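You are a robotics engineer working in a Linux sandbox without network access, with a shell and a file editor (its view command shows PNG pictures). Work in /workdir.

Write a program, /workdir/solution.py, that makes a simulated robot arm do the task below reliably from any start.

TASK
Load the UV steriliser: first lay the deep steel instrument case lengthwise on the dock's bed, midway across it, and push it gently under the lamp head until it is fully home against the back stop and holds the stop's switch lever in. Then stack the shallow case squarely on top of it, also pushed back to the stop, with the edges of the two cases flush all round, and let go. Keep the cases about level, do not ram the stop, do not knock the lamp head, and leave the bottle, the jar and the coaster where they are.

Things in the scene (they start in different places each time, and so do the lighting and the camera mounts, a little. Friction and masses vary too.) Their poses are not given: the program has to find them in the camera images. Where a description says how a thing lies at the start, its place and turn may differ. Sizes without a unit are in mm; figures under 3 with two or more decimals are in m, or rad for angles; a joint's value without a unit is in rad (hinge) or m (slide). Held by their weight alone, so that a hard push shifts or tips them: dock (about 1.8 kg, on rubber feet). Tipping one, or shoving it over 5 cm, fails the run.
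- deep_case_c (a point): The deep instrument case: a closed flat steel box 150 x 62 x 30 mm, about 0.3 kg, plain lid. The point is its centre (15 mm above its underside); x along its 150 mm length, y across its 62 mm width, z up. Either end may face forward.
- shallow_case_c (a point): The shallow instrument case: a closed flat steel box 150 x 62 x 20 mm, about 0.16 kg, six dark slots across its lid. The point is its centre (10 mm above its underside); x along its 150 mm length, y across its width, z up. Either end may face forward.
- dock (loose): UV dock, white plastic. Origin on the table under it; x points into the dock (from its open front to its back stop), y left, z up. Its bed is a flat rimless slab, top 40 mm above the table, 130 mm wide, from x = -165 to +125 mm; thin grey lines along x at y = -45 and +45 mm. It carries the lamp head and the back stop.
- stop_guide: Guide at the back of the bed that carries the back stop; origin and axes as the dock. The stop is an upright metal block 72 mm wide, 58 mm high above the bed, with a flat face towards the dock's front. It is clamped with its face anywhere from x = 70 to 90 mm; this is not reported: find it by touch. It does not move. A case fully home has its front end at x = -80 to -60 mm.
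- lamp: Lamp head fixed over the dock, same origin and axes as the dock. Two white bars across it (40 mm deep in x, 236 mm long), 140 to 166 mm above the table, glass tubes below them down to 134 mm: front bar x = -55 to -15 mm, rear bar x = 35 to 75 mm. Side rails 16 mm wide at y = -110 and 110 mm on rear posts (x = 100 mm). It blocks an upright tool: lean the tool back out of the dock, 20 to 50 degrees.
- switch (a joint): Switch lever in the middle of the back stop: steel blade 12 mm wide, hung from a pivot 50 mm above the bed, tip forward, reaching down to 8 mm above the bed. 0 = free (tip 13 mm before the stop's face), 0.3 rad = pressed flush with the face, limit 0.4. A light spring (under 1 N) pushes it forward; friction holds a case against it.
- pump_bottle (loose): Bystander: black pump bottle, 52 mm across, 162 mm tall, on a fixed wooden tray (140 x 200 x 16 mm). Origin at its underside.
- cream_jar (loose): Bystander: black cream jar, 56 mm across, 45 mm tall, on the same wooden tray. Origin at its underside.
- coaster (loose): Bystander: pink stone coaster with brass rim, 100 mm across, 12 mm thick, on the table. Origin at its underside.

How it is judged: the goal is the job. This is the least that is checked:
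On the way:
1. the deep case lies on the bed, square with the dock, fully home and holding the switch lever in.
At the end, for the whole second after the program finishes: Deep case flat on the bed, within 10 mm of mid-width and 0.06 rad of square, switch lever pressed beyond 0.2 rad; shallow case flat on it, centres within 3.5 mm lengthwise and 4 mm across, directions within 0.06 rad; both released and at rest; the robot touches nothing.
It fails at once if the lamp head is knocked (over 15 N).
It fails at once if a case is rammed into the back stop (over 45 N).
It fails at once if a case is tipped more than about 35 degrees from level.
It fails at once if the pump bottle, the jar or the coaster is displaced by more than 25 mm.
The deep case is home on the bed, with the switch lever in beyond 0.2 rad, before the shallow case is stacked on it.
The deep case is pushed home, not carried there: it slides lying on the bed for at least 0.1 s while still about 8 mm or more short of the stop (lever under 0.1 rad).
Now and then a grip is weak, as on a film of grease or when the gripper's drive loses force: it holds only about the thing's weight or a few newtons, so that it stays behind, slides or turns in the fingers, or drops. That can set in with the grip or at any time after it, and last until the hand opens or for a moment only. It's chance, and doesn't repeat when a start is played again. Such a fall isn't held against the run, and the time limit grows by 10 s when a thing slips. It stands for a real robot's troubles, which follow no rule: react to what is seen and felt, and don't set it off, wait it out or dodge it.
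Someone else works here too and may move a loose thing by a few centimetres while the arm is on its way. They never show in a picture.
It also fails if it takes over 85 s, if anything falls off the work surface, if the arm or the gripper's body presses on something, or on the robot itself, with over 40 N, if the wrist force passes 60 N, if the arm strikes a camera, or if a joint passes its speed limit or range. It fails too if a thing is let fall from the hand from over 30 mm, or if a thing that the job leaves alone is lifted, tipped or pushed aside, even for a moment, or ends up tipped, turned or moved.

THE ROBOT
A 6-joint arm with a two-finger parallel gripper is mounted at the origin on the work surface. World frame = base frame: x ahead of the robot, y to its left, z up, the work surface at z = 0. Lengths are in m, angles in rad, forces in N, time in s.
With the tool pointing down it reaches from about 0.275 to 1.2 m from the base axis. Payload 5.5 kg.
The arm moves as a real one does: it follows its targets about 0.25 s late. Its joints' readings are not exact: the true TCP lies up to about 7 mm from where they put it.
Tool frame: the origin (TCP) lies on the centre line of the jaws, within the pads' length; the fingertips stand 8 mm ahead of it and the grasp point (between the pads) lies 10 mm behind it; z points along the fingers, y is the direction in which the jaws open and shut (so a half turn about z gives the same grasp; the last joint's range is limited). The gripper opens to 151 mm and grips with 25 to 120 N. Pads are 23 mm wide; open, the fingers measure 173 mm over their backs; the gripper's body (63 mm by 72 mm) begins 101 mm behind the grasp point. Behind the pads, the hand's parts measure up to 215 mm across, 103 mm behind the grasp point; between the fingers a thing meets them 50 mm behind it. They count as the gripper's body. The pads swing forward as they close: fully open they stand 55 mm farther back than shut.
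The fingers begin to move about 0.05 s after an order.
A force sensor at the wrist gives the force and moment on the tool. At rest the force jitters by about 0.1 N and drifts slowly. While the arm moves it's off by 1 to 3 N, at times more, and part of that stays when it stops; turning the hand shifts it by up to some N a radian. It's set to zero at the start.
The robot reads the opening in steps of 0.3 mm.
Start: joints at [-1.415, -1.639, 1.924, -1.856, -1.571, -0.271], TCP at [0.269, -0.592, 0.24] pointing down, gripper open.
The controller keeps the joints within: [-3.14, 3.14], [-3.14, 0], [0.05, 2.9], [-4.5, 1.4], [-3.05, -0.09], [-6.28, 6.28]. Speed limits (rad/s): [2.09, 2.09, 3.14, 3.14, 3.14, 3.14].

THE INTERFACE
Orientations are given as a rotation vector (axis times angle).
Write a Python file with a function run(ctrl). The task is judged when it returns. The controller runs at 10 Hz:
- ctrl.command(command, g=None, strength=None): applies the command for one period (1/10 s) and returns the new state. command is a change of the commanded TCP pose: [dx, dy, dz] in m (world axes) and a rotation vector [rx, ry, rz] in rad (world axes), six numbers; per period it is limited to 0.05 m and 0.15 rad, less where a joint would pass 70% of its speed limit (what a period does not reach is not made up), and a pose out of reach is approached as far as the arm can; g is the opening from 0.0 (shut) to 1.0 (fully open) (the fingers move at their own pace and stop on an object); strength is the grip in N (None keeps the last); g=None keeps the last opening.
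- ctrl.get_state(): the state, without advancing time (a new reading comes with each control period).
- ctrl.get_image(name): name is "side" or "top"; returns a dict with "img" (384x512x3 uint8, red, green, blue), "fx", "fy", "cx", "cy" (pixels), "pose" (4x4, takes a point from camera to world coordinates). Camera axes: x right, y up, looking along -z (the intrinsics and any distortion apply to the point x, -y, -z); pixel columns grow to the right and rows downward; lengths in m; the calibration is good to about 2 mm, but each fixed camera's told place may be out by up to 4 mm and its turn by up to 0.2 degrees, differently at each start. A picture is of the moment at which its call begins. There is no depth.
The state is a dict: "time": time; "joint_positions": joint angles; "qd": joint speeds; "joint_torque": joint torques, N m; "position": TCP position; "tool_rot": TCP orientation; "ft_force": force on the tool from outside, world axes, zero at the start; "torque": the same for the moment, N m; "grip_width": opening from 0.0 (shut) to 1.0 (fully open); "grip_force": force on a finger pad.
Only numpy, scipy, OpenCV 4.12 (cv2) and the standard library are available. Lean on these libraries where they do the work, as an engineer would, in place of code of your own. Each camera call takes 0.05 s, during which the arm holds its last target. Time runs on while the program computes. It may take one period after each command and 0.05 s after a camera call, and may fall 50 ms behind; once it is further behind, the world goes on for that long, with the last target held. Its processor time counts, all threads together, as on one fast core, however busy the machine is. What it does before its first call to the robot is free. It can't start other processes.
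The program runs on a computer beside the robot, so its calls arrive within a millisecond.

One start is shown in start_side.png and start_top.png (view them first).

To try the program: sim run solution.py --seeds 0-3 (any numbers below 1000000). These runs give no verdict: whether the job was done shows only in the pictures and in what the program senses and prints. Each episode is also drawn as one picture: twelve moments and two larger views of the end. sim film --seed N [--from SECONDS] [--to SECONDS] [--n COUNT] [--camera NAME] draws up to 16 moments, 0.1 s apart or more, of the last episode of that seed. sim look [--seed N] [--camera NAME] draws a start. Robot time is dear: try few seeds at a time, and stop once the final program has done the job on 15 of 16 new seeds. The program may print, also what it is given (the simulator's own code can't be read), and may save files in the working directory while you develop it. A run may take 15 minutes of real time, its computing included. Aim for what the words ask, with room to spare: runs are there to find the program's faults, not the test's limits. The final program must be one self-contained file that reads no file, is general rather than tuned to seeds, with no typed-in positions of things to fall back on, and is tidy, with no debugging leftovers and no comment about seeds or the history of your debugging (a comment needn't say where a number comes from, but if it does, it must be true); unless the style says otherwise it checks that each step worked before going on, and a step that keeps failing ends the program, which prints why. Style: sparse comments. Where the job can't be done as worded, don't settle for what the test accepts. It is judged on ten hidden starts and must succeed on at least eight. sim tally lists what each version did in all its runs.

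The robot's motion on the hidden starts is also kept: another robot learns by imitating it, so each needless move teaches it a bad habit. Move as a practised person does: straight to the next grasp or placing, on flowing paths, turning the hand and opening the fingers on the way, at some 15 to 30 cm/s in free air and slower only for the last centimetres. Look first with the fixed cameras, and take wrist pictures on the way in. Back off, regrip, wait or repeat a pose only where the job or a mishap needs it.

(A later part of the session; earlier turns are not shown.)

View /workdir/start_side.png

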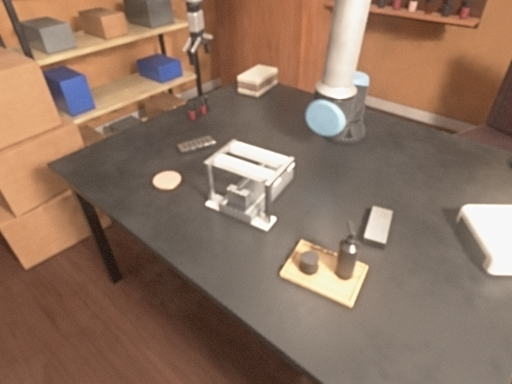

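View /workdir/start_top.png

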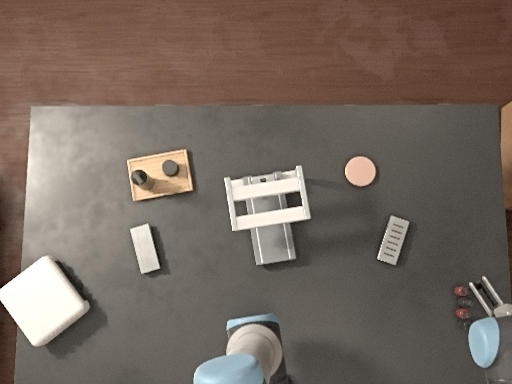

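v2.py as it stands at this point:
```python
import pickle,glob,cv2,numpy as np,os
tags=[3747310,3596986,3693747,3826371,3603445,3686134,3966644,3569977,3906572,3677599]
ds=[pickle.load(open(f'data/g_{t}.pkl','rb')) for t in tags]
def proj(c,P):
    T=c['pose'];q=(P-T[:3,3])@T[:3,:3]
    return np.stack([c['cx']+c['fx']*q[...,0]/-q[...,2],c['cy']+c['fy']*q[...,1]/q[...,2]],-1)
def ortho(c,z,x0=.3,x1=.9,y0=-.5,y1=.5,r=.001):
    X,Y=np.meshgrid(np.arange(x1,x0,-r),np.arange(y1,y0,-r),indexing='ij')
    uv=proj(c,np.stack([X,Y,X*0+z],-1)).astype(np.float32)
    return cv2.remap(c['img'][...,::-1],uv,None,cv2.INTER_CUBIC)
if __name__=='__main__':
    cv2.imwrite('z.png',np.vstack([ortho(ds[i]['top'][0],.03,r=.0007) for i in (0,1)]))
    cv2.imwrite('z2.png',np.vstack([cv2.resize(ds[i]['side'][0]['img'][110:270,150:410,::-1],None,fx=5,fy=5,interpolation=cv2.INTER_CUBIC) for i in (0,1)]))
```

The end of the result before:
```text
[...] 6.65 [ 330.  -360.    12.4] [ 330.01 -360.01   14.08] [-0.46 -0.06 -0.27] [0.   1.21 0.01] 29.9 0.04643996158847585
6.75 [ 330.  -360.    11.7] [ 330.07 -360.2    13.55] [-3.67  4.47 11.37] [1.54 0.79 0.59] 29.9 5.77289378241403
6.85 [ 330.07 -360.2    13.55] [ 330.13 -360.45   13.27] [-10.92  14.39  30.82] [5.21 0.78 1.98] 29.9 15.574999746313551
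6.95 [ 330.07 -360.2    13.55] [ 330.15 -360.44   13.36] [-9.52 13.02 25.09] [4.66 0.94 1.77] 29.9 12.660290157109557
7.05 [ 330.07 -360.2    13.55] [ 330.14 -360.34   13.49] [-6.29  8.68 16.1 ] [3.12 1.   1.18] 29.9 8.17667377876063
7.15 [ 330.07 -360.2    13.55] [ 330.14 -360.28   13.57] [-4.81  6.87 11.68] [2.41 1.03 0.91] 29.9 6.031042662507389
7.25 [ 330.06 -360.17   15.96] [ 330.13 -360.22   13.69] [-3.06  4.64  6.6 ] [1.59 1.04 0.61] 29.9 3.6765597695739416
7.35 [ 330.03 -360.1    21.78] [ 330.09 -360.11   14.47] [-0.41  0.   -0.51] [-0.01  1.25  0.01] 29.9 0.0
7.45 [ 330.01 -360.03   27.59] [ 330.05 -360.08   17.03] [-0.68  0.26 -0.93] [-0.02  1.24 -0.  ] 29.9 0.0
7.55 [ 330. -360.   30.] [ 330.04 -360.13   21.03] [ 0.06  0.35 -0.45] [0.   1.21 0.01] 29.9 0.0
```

```bash
cd /workdir; for s in $(seq 10 57); do sim look --seed $s --camera top; done > looks.txt; tail -2 looks.txt; python3 - <<'E'
import cv2,numpy as np
fs=[l.split()[-1] for l in open('/workdir/looks.txt')]
im=[cv2.imread(f) for f in fs];print(im[0].shape)
im=[cv2.putText(cv2.resize(i,(512,384))[130:320,100:430].copy(),str(k+10),(3,180),0,.6,(0,255,255),2) for k,i in enumerate(im)]
cv2.imwrite('/workdir/z.png',np.vstack([np.hstack(im[i:i+6]) for i in range(0,48,6)]))
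E
```

View /workdir/z.png

View /workdir/pics/film_14_0.png

```text
picture: /workdir/pics/look_48.png
picture: /workdir/pics/look_49.png
(384, 512, 3)
```

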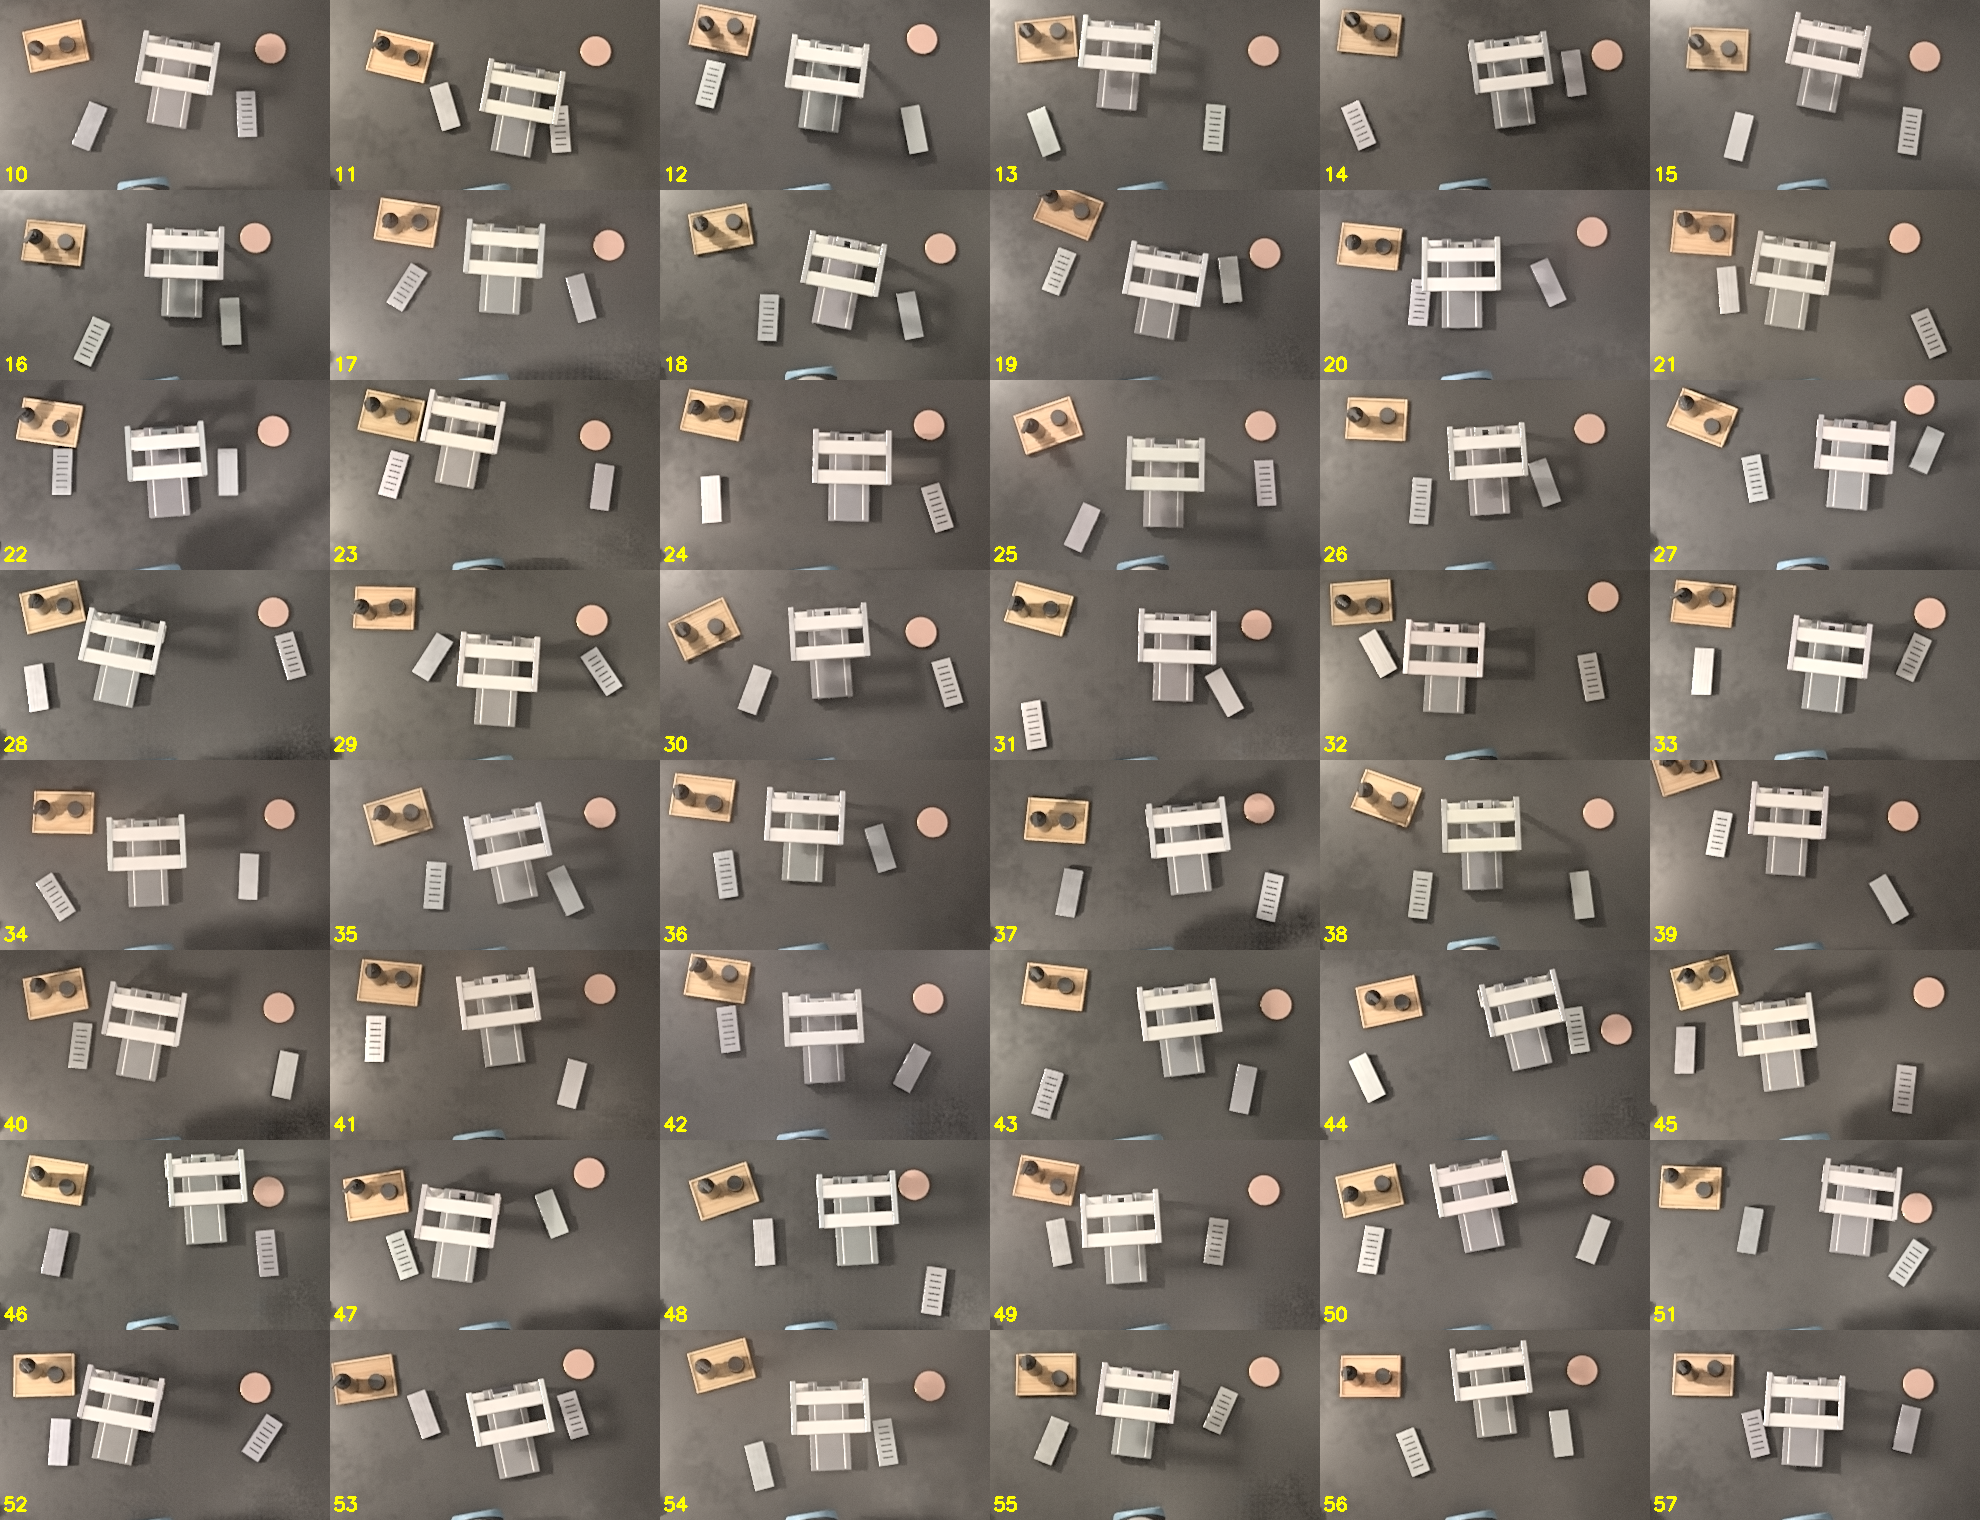

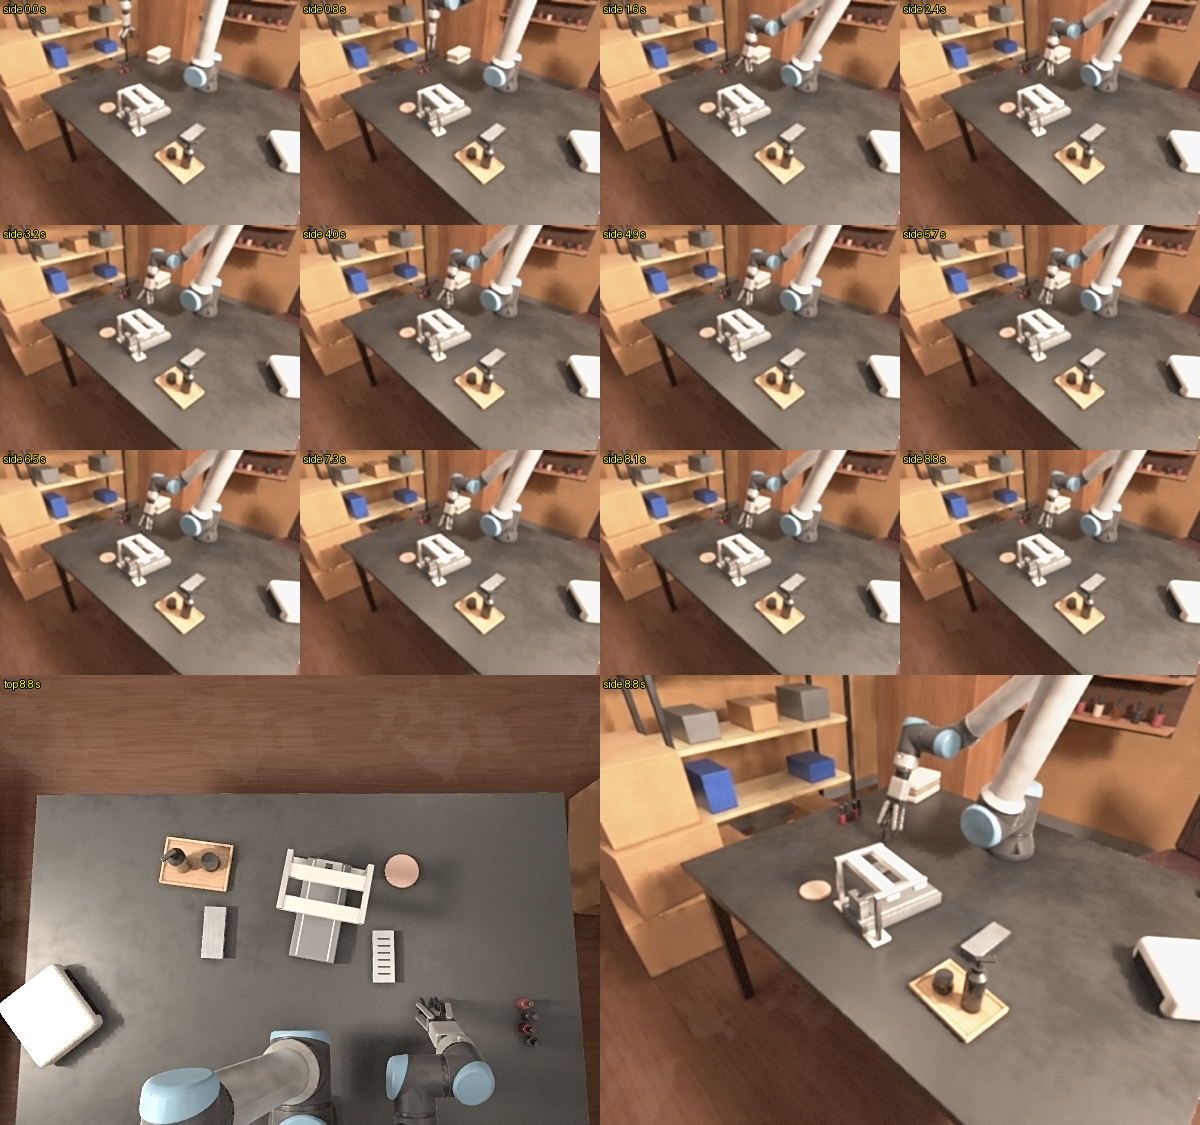

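```bash
cd /workdir; cat > p1.py <<'E'
"""Load the UV steriliser: lay each case down with a leaning hand, then push it home by touch.

A flat pose is (x, y, yaw); a hand pose is (x, y, z, yaw, lean). Units are m, rad, N, s.
"""
from dataclasses import dataclass

import cv2
import numpy as np
from scipy.interpolate import BSpline
from scipy.optimize import least_squares
from scipy.spatial.transform import Rotation

cv2.setNumThreads(1)

DT = 0.1
CASE_L, CASE_W = 0.150, 0.062
BED_Z = 0.040
FULL_OPEN, PICK_OPEN, RELEASE_OPEN, PUSH_OPEN = 0.151, 0.094, 0.076, 0.030
WRIST_BACK, WRIST_SIDE = 0.391, 0.174


class Failure(Exception):
    """A step that cannot be put right."""


# ---------------------------------------------------------------- geometry

def turn(points, yaw):
    out = np.array(points, float)
    x, y = out[..., 0].copy(), out[..., 1].copy()
    out[..., 0] = np.cos(yaw) * x - np.sin(yaw) * y
    out[..., 1] = np.sin(yaw) * x + np.cos(yaw) * y
    return out


def to_world(frame, points):
    out = turn(points, frame[2])
    out[..., :2] += frame[:2]
    return out


def to_local(frame, points):
    out = np.array(points, float)
    out[..., :2] -= frame[:2]
    return turn(out, -frame[2])


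def compose(frame, flat):
    return np.r_[to_world(frame, flat[:2]), frame[2] + flat[2]]


def relative(frame, flat):
    return np.r_[to_local(frame, flat[:2]), flat[2] - frame[2]]


def tool_rotation(pose):
    yaw, lean = pose[..., 3], pose[..., 4]
    return Rotation.from_euler("ZYX", np.stack([yaw, -lean, np.full_like(yaw, np.pi)], -1))


def pad_setback(opening):
    """How far the pads stand behind their shut position; they swing on 80 mm links."""
    return 0.08 - np.sqrt(0.08 ** 2 - (opening / 2) ** 2)


def hand_spheres(opening):
    """Rows (x, y, z, radius) in the tool frame that cover fingers, links, body and wrist."""
    half, back = opening / 2, pad_setback(opening)
    pad = [[x, half + 0.006, z - back, 0.006] for x in (-0.007, 0.007) for z in (0.003, -0.015)]
    knuckle = [0, half + 0.016, -0.058 - back, 0.019]
    finger = np.vstack([pad, [0, half + 0.009, -0.035 - back, 0.014],
                        np.linspace(knuckle, [0, 0.018, -0.138, 0.022], 5)])
    body = np.linspace([0, 0, -0.135, 0.044], [0, 0, -0.27, 0.048], 5)
    wrist = np.linspace([0, 0, -0.32, 0.055], [0, 0, -WRIST_BACK, 0.075], 2)
    return np.vstack([finger, finger * [1, -1, 1, 1], body, wrist])


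def from_tool(poses, points):
    return points @ np.swapaxes(tool_rotation(poses).as_matrix(), -1, -2) + poses[..., None, :3]


# ---------------------------------------------------------------- vision

def edge(a, b, z, normal, line=False):
    """Rows (x, y, z, nx, ny, line): a step that is brighter along the normal, or a bright line."""
    count = int(np.hypot(*np.subtract(b, a)) / 0.003) + 1
    return np.linspace([*a, z, *normal, line], [*b, z, *normal, line], count)


LAMP_EDGES = np.vstack(
    [edge((x, -0.098), (x, 0.098), z, (n, 0))
     for x, z, n in ((-0.055, 0.15, 1), (-0.015, 0.163, -1), (0.035, 0.15, 1))]
    + [edge((-0.05, s * 0.118), (0.105, s * 0.118), 0.17, (0, -s)) for s in (-1, 1)]
    + [edge((-0.01, s * 0.102), (0.03, s * 0.102), 0.17, (0, s)) for s in (-1, 1)])
BED_EDGES = np.vstack(
    [edge((-0.158, y), (0.04, y), BED_Z, (0, 1), True) for y in (-0.045, 0.045)]
    + [edge((-0.165, -0.058), (-0.165, 0.058), BED_Z, (1, 0))])
LID_EDGES = np.vstack(
    [edge((-0.069, s * CASE_W / 2), (0.069, s * CASE_W / 2), 0, (0, -s)) for s in (-1, 1)]
    + [edge((s * CASE_L / 2, -0.026), (s * CASE_L / 2, 0.026), 0, (-s, 0)) for s in (-1, 1)])
SLOTS_X = np.linspace(-0.05, 0.05, 6)


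class View:
    """One picture from the top camera, with what the lamp and the hand hide in it."""

    def __init__(self, shot, hand, opening):
        self.shot = shot
        self.rgb = shot["img"].astype(np.float32)
        self.grey = cv2.cvtColor(self.rgb, cv2.COLOR_RGB2GRAY)
        self.eye = shot["pose"][:3, 3]
        spheres = hand_spheres(opening)
        centres = from_tool(hand, spheres[:, :3])
        radii = (spheres[:, 3] + 0.006) * shot["fx"] / np.linalg.norm(centres - self.eye, axis=1)
        self.hand_mask = np.zeros_like(self.grey)
        for (u, v), r in zip(self.project(centres), radii):
            cv2.circle(self.hand_mask, (round(u), round(v)), round(r), 1.0, -1)
        self.dock = None

    def project(self, points):
        s = self.shot
        q = (points - self.eye) @ s["pose"][:3, :3]
        return np.stack([s["cx"] - s["fx"] * q[..., 0] / q[..., 2],
                         s["cy"] + s["fy"] * q[..., 1] / q[..., 2]], -1)

    def sample(self, image, points):
        uv = self.project(points).astype(np.float32)
        out = cv2.remap(image, uv.reshape(len(uv), -1, 2), None, cv2.INTER_CUBIC,
                        borderMode=cv2.BORDER_REPLICATE)
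        return out.reshape(uv.shape[:-1] + image.shape[2:])

    def visible(self, points):
        hidden = self.sample(self.hand_mask, points) > 0.5
        if self.dock is not None:
            z = points[..., 2:]
            crossing = to_local(self.dock, points + (self.eye - points) * (0.158 - z) / (self.eye[2] - z))
            x, y = crossing[..., 0], abs(crossing[..., 1])
            bars = (abs(abs(x - 0.01) - 0.045) < 0.026) & (y < 0.125)
            rails = (abs(y - 0.11) < 0.015) & (abs(x - 0.027) < 0.088)
            hidden |= (bars | rails) & (z[..., 0] < 0.134)
        return ~hidden

    def search(self, edges, around, span, step=0.004):
        """Coarse matches of an outline within span of a flat pose, best first."""
        n = int(np.hypot(edges[:, 0], edges[:, 1]).max() / step) + 2
        xs, ys = (around[i] + step * np.arange(-n - span[i] // step, n + span[i] // step + 1) for i in (0, 1))
        grid = np.stack(np.broadcast_arrays(xs[:, None], ys, edges[:, 2].mean()), -1)
        plan = cv2.GaussianBlur(self.sample(self.rgb, grid), (0, 0), 0.8)
        slope = np.stack(np.gradient(plan[..., 1]), -1)
        slope /= np.sqrt((slope ** 2).sum(-1, keepdims=True) + 9)
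        coloured = abs(plan[..., 0] - plan[..., 2]) > 0.25 * plan[..., 0] + 5
        slope[coloured | ~self.visible(grid)] = 0
        yaws = around[2] + np.arange(-span[2], span[2] + 0.01, 0.06)
        scores = []
        for yaw in yaws:
            template = np.zeros((2 * n + 1, 2 * n + 1, 2), np.float32)
            cells = np.rint(turn(edges[:, :2], yaw) / step).astype(int) + n
            np.add.at(template, tuple(cells.T), turn(edges[:, 3:5], yaw) / len(edges))
            scores.append(cv2.matchTemplate(slope, template, cv2.TM_CCORR))
        best, which = np.max(scores, 0), np.argmax(scores, 0)
        peaks = np.argwhere((best == cv2.dilate(best, np.ones((9, 9)))) & (best > 0.15))
        peaks = sorted(peaks, key=lambda ij: -best[tuple(ij)])
        return [np.array([xs[i + n], ys[j + n], yaws[which[i, j]]]) for i, j in peaks]

    def edge_offsets(self, edges, flat, reach):
        """Where each model edge is seen along its normal, and how clearly (0 to 1)."""
        t = np.arange(-reach - 0.003, reach + 0.00301, 0.00025)
        normals = np.pad(turn(edges[:, 3:5], flat[2]), ((0, 0), (0, 1)))
        g = self.sample(self.grey, to_world(flat, edges[:, :3])[:, None] + t[:, None] * normals[:, None])
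        response = np.where(edges[:, 5:] > 0, g[:, 12:-12] - (g[:, 24:] + g[:, :-24]) / 2,
                            g[:, 18:-6] - g[:, 6:-18])
        offsets = t[12:-12][response.argmax(1)]
        return offsets, np.clip((response.max(1) - 4) / 10, 0, 1) * (abs(offsets) < reach - 0.0002)

    def fit(self, edges, flat, reach=0.006):
        """Refine a flat pose. Also gives the share of the outline in view and the share that matches."""
        seen = edges
        for reach in (reach, 0.004, 0.003):
            seen = edges[self.visible(to_world(flat, edges[:, :3]))]
            if len(seen) < 12:
                return flat, 0.0, 0.0
            offsets, weights = self.edge_offsets(seen, flat, reach)
            rows = np.c_[seen[:, 3:5], seen[:, 0] * seen[:, 4] - seen[:, 1] * seen[:, 3]]
            misfit = np.zeros(len(seen))
            for _ in range(5):
                weighted = rows.T * weights / (1 + (misfit / 0.0012) ** 2)
                change = np.linalg.solve(weighted @ rows + np.diag([0.3, 0.3, 0.001]), weighted @ offsets)
                misfit = offsets - rows @ change
            flat = compose(flat, change)
        return flat, len(seen) / len(edges), weights[abs(misfit) < 0.002].sum() / len(edges)

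    def find_dock(self, around, span):
        for guess in self.search(LAMP_EDGES, around, span)[:3]:
            self.dock = guess
            flat, seen, matched = self.fit(np.vstack([LAMP_EDGES, BED_EDGES]), guess)
            if matched > max(0.65 * seen, 0.3):
                self.dock = flat
                return flat
        return None

    def slot_contrast(self, flat, z):
        slots = np.array([[x, y, z] for x in SLOTS_X for y in (-0.01, 0, 0.01)])
        slots = slots[self.visible(to_world(flat, slots))]
        if not len(slots):
            return 0.0
        before, on, after = (self.sample(self.grey, to_world(flat, slots + [d, 0, 0])) for d in (-0.008, 0, 0.008))
        return np.median(1 - 2 * on / (before + after))
E
cat > t1.py <<'E'
from p1 import *
from v2 import ds
import time,pickle
np.set_printoptions(precision=3,suppress=True,linewidth=200)
shots=[d['top'][0] for d in ds]
T=np.mean([s['pose'] for s in shots],0);T[:3,:3]=Rotation.from_matrix(T[:3,:3]).as_matrix()
shots+=[dict(shots[0],pose=T,img=cv2.imread(l.split()[-1])[...,::-1]) for l in open('looks.txt')]
H=np.array([.269,-.592,.24,-1.144,0]);res=[];lay=[]
E=np.vstack([LAMP_EDGES,BED_EDGES])
if __name__=='__main__':
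  for k,s in enumerate(shots):
    t=time.process_time();v=View(s,H,.151);d=v.find_dock([.6,0,0],[.2,.35,.54]);t1=time.process_time()
    o,w=v.edge_offsets(E,d,.004);res.append(np.where((w>.5)&v.visible(to_world(d,E[:,:3])),o,np.nan))
    e=LID_EDGES+[0,0,.025,0,0,0];c=[]
    for g in v.search(e,[.52,0,0],[.22,.55,.9])[:4]:
        f,a,b=v.fit(e,g);c.append(np.r_[f,a,b,v.slot_contrast(f,.025)])
    lay.append((d,c[0],c[1]))
    print(k,d,np.round(v.fit(E,d)[1:],2),c[0],c[1],c[2][3:5],'%.2f %.2f'%(t1-t,time.process_time()-t1))
  r=np.nanmedian(res,0)*1e3;print(r[::4].round(1));pickle.dump(lay,open('lay.pkl','wb'))
  L,I=pickle.load(open('/workdir/data/e_3747310.pkl','rb'));o=[]
  for s in I[0][:2]:
    h=np.r_[I[0][2]['position'],0,.384];v=View(s,h,.09);sp=hand_spheres(.09);C=from_tool(h,sp[:,:3]);uv=v.project(C)
    u0,v0=(uv[20]-40).astype(int);im=cv2.resize(s['img'][...,::-1],None,fx=10,fy=10,interpolation=cv2.INTER_CUBIC)
    for p,c,r in zip(uv,C,sp[:,3]):cv2.circle(im,tuple((p*10+4.5).astype(int)),int(10*r*s['fx']/np.linalg.norm(c-v.eye)),(0,255,0),1)
    o.append(cv2.getRectSubPix(im,(800,800),tuple(uv[20]*10)))
  cv2.imwrite('z.png',np.hstack(o))
E
OMP_NUM_THREADS=1 python3 t1.py 2>&1
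```

View /workdir/z.png

```text
0 [ 0.616 -0.056 -0.198] [0.93 0.88] [ 0.463 -0.232 -0.013  1.     1.     0.422] [ 0.535  0.256 -0.055  1.     0.962 -0.   ] [1.    0.718] 0.07 0.15
1 [0.587 0.154 0.178] [0.93 0.76] [ 0.487 -0.16  -0.043  1.     0.931  0.003] [ 0.493  0.314 -0.401  0.831  0.831  0.287] [0.946 0.673] 0.06 0.15
2 [ 0.64   0.019 -0.165] [0.92 0.88] [0.539 0.352 0.019 1.    0.962 0.423] [ 0.548 -0.307 -0.154  1.     0.969 -0.001] [1.    0.689] 0.06 0.15
3 [ 0.601 -0.044  0.032] [0.93 0.91] [ 0.421  0.317  0.16   1.     0.985 -0.002] [ 0.526 -0.247 -0.086  1.     0.992  0.447] [1.    0.733] 0.06 0.15
4 [ 0.631 -0.078 -0.173] [0.92 0.86] [ 0.487 -0.324 -0.039  1.     1.     0.385] [ 0.588  0.311  0.274  1.     1.    -0.   ] [1.    0.716] 0.06 0.15
5 [ 0.653 -0.023 -0.09 ] [0.93 0.83] [ 0.484 -0.359 -0.088  1.     1.     0.421] [ 0.416  0.242 -0.138  1.     1.     0.   ] [1.   0.62] 0.06 0.15
6 [ 0.582  0.042 -0.048] [0.92 0.9 ] [ 0.478 -0.216  0.183  1.     1.    -0.   ] [0.383 0.345 0.038 1.    1.    0.389] [1.    0.715] 0.06 0.15
7 [ 0.532  0.134 -0.109] [0.92 0.88] [0.464 0.338 0.024 1.    1.    0.356] [ 0.54  -0.38   0.076  1.     0.985 -0.002] [1.    0.608] 0.06 0.15
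8 [0.546 0.038 0.11 ] [0.92 0.9 ] [ 0.392  0.253 -0.258  1.     0.977  0.005] [ 0.552 -0.356 -0.265  1.     1.     0.421] [1.    0.727] 0.06 0.15
9 [0.641 0.002 0.108] [0.92 0.84] [ 0.422 -0.395 -0.782  1.     0.977  0.004] [ 0.64   0.232 -0.708  1.     0.992  0.477] [1.   0.71] 0.06 0.15
10 [ 0.601 -0.038 -0.17 ] [0.92 0.79] [ 0.482 -0.273  0.023  1.     1.     0.336] [ 0.44   0.236 -0.379  1.     1.    -0.   ] [1.    0.693] 0.06 0.15
11 [ 0.514 -0.085 -0.171] [0.92 0.85] [ 0.504  0.155  0.302  1.     1.    -0.004] [ 0.433 -0.218  0.052  0.762  0.762  0.439] [0.9   0.536] 0.06 0.15
12 [ 0.591 -0.009 -0.138] [0.92 0.82] [ 0.577  0.367 -0.225  1.     1.     0.319] [ 0.432 -0.297  0.174  1.     1.     0.001] [1.    0.735] 0.06 0.15
13 [ 0.658  0.105 -0.081] [0.92 0.89] [ 0.437 -0.2   -0.093  1.     1.     0.416] [0.421 0.351 0.383 1.    0.992 0.003] [1.    0.719] 0.07 0.15
14 [ 0.603 -0.086  0.125] [0.93 0.84] [0.442 0.4   0.424 1.    0.985 0.361] [ 0.616 -0.299  0.134  1.     1.     0.003] [1.   0.73] 0.06 0.14
15 [ 0.658 -0.042 -0.192] [0.93 0.91] [ 0.407  0.237 -0.231  1.     1.     0.003] [ 0.427 -0.315 -0.153  1.     1.     0.449] [1.    0.719] 0.06 0.15
16 [ 0.605 -0.064 -0.027] [0.92 0.79] [ 0.359  0.226 -0.42   1.     1.     0.437] [ 0.426 -0.22   0.04   1.     0.962  0.001] [1.    0.716] 0.06 0.15
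17 [ 0.613 -0.032 -0.066] [0.92 0.91] [ 0.533  0.28  -0.546  1.     0.992  0.312] [ 0.501 -0.287  0.253  1.     0.985 -0.   ] [1.    0.603] 0.06 0.15
18 [ 0.569 -0.058 -0.183] [0.93 0.86] [ 0.436  0.175 -0.034  1.     1.     0.359] [ 0.445 -0.283  0.174  1.     1.     0.014] [1.    0.696] 0.06 0.15
19 [ 0.537 -0.033 -0.172] [0.93 0.91] [ 0.585  0.307 -0.364  1.     1.     0.374] [ 0.561 -0.254  0.095  1.     0.985  0.01 ] [1.    0.716] 0.06 0.15
20 [0.566 0.067 0.004] [0.92 0.87] [ 0.551 -0.215  0.42   1.     1.     0.   ] [ 0.484  0.204 -0.061  0.823  0.815  0.387] [1.    0.595] 0.07 0.15
21 [ 0.568  0.065 -0.15 ] [0.92 0.84] [0.525 0.275 0.11  1.    0.962 0.005] [ 0.388 -0.374  0.393  1.     1.     0.443] [1.    0.715] 0.07 0.15
22 [ 0.574 -0.011  0.075] [0.92 0.7 ] [ 0.552 -0.213  0.01   1.     0.862 -0.   ] [ 0.552  0.328 -0.002  1.     0.992  0.304] [1.    0.737] 0.06 0.15
23 [ 0.666  0.096 -0.178] [0.92 0.83] [ 0.542  0.323 -0.26   1.     1.     0.348] [ 0.505 -0.356 -0.161  1.     1.     0.002] [1.    0.709] 0.06 0.15
24 [ 0.558 -0.086 -0.022] [0.92 0.92] [ 0.438 -0.371  0.297  1.     1.     0.517] [ 0.462  0.361  0.072  1.     0.977 -0.   ] [1.   0.72] 0.06 0.15
25 [ 0.537 -0.037 -0.018] [0.92 0.78] [ 0.518 -0.367  0.044  1.     1.     0.366] [ 0.372  0.225 -0.418  1.     1.     0.003] [1.    0.615] 0.07 0.15
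26 [ 0.576 -0.014  0.066] [0.92 0.84] [ 0.457  0.201 -0.058  1.     1.     0.379] [ 0.518 -0.202  0.328  0.946  0.946  0.002] [1.    0.704] 0.07 0.15
27 [ 0.596 -0.124 -0.088] [0.92 0.82] [0.531 0.188 0.199 1.    1.    0.386] [ 0.627 -0.377 -0.432  1.     1.    -0.003] [1.    0.712] 0.06 0.15
28 [ 0.574  0.129 -0.19 ] [0.93 0.84] [ 0.575 -0.418  0.258  1.     1.     0.446] [ 0.466  0.409  0.173  1.     1.    -0.   ] [1.    0.697] 0.07 0.15
29 [ 0.511 -0.016 -0.063] [0.93 0.79] [ 0.568  0.196 -0.549  1.     0.985  0.001] [ 0.523 -0.354  0.569  1.     0.992  0.446] [1.   0.74] 0.06 0.15
30 [ 0.604 -0.019  0.074] [0.92 0.74] [ 0.488 -0.405  0.266  1.     0.992  0.47 ] [ 0.461  0.219 -0.331  1.     1.    -0.003] [1.    0.728] 0.06 0.15
31 [ 0.59 -0.07 -0.03] [0.92 0.8 ] [0.348 0.38  0.179 1.    0.992 0.357] [ 0.454 -0.233  0.501  1.     1.    -0.002] [1.    0.712] 0.06 0.15
32 [ 0.552  0.118 -0.042] [0.93 0.88] [ 0.578  0.343  0.528  1.     0.969 -0.001] [ 0.505 -0.353  0.158  1.     0.992  0.432] [1.    0.714] 0.06 0.15
33 [ 0.557 -0.048 -0.114] [0.92 0.82] [ 0.52   0.357 -0.038  1.     0.9   -0.   ] [ 0.569 -0.331 -0.444  1.     1.     0.43 ] [1.    0.812] 0.06 0.15
34 [0.539 0.05  0.042] [0.93 0.81] [0.405 0.344 0.593 1.    0.992 0.404] [ 0.474 -0.279 -0.062  1.     1.    -0.001] [1.    0.576] 0.07 0.15
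35 [ 0.56  -0.049  0.198] [0.93 0.68] [ 0.428 -0.236  0.427  1.     0.985  0.001] [ 0.443  0.186 -0.054  1.     0.992  0.363] [1.    0.608] 0.06 0.15
36 [ 0.621  0.057 -0.056] [0.93 0.82] [ 0.565 -0.189  0.292  1.     0.985  0.003] [0.477 0.313 0.156 1.    0.946 0.344] [1.    0.699] 0.06 0.15
37 [ 0.585 -0.108  0.103] [0.92 0.76] [ 0.408 -0.379 -0.228  1.     1.     0.422] [ 0.419  0.268 -0.168  1.     0.931  0.002] [1.    0.722] 0.06 0.14
38 [0.595 0.006 0.041] [0.92 0.85] [ 0.412  0.2   -0.105  1.     1.     0.408] [ 0.414 -0.321  0.106  1.     1.    -0.002] [1.    0.718] 0.06 0.14
39 [ 0.639  0.077 -0.066] [0.92 0.83] [ 0.401 -0.247  0.517  1.     1.    -0.001] [ 0.61   0.307 -0.166  1.     1.     0.347] [1.    0.703] 0.06 0.15
40 [ 0.596  0.061 -0.159] [0.93 0.91] [ 0.539  0.269 -0.099  1.     1.     0.352] [ 0.447 -0.397 -0.218  1.     1.    -0.   ] [1.    0.727] 0.06 0.14
41 [ 0.643 -0.018  0.135] [0.92 0.74] [ 0.561  0.383 -0.003  1.     0.977  0.39 ] [ 0.418 -0.257 -0.266  1.     0.985  0.001] [1.  0.7] 0.06 0.15
42 [ 0.585 -0.     0.044] [0.93 0.78] [0.593 0.309 0.138 1.    0.954 0.31 ] [ 0.469 -0.29  -0.503  1.     0.946  0.004] [1.    0.714] 0.06 0.15
43 [ 0.61  -0.083  0.123] [0.92 0.73] [ 0.401 -0.293 -0.215  1.     0.946 -0.003] [ 0.384  0.337 -0.274  1.     0.938  0.46 ] [1.    0.689] 0.06 0.14
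44 [ 0.632 -0.125  0.221] [0.92 0.87] [0.434 0.373 0.475 1.    1.    0.002] [ 0.593 -0.308  0.143  0.885  0.885  0.482] [0.946 0.681] 0.06 0.14
45 [0.563 0.111 0.13 ] [0.92 0.83] [ 0.521  0.415 -0.     1.     0.869 -0.003] [ 0.401 -0.297 -0.132  1.     0.977  0.396] [1.    0.718] 0.06 0.15
46 [ 0.679 -0.133  0.061] [0.93 0.84] [ 0.484  0.35  -0.172  1.     0.985  0.004] [ 0.484 -0.339  0.074  1.     1.     0.35 ] [1.    0.708] 0.06 0.15
47 [ 0.558  0.11  -0.123] [0.93 0.85] [0.475 0.293 0.355 1.    1.    0.427] [ 0.613 -0.194  0.356  1.     0.823  0.   ] [1.    0.637] 0.06 0.15
48 [ 0.611 -0.105  0.054] [0.92 0.8 ] [ 0.518  0.19   0.08   1.     0.831 -0.   ] [ 0.364 -0.359 -0.153  1.     0.923  0.44 ] [1.    0.697] 0.06 0.15
49 [0.552 0.095 0.079] [0.92 0.84] [ 0.517  0.305  0.203  1.     1.    -0.004] [ 0.523 -0.207 -0.147  1.     1.     0.463] [1.    0.708] 0.06 0.15
50 [0.658 0.024 0.191] [0.92 0.64] [ 0.492  0.362 -0.139  1.     0.977  0.381] [ 0.53  -0.362 -0.381  1.     0.831  0.   ] [1.    0.717] 0.06 0.15
51 [ 0.641 -0.14  -0.127] [0.93 0.82] [ 0.454 -0.312 -0.608  1.     1.     0.436] [ 0.556  0.204 -0.157  1.     1.     0.009] [1.    0.723] 0.06 0.15
52 [ 0.583  0.133 -0.19 ] [0.92 0.85] [ 0.502 -0.325 -0.6    1.     1.     0.474] [ 0.485  0.335 -0.04   1.     0.985  0.002] [1.    0.701] 0.06 0.14
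53 [ 0.54  -0.056  0.197] [0.92 0.89] [0.577 0.226 0.366 1.    0.985 0.003] [ 0.577 -0.263  0.281  1.     0.992  0.428] [1.    0.727] 0.06 0.15
54 [ 0.558 -0.021  0.041] [0.92 0.89] [ 0.487 -0.204  0.143  1.     1.     0.371] [0.408 0.204 0.265 1.    1.    0.005] [0.969 0.719] 0.06 0.15
55 [ 0.601  0.05  -0.115] [0.92 0.84] [ 0.489  0.328 -0.371  1.     1.     0.001] [ 0.591 -0.222 -0.426  1.     1.     0.422]/workdir/t1.py:19: RuntimeWarning: All-NaN slice encountered
  r=np.nanmedian(res,0)*1e3;print(r[::4].round(1));pickle.dump(lay,open('lay.pkl','wb'))
 [1.    0.723] 0.06 0.15
56 [ 0.669 -0.026  0.125] [0.93 0.88] [ 0.516 -0.256  0.11   1.     0.992 -0.001] [0.453 0.225 0.39  1.    1.    0.39 ] [1.   0.71] 0.06 0.14
57 [ 0.575  0.027 -0.048] [0.92 0.82] [ 0.531 -0.307 -0.233  1.     0.985  0.003] [0.513 0.185 0.238 0.923 0.9   0.384] [0.923 0.609] 0.06 0.15
[-0.5 -0.7 -0.7 -0.2  0.4  0.6  0.3  0.4  0.5  0.3  0.5  0.5  0.8  0.3 -0.5 -0.5 -0.4 -0.5 -0.7 -0.5 -0.2  0.3  0.3  0.3  0.5  0.5  0.5  0.8  1.   0.8  0.  -0.2  0.  -1.1 -1.2 -1.5 -1.   0.3  0.8
  0.5  0.3  0.5  0.5  1.   1.   1.5  0.8 -0.2  0.3  0.8 -0.2 -0.2 -0.5 -0.2 -0.2 -0.2 -0.2 -0.5 -0.5 -0.5 -0.5 -0.5 -0.1 -0.2 -0.5 -0.2 -0.2 -0.2 -0.1 -0.2 -0.2 -0.1 -0.4 -0.2 -0.2 -0.2 -0.5 -0.7
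 -0.7 -0.2 -0.2 -0.5 -0.5 -0.5 -0.2 -0.2  0.   0.   0.1  0.3  0.   0.3  0.8  nan  nan  nan -0.1  0.1  0.   0.3 -0.1 -0.2 -0.2  0.   0.1  0.3  0.3  0.3  0.5  nan  nan  nan  nan  0.5  0.8  0.5 -0.2
  2.  -0.2 -0.1 -0.2 -0.2 -0.5 -0.2 -0.2 -0.2]
```

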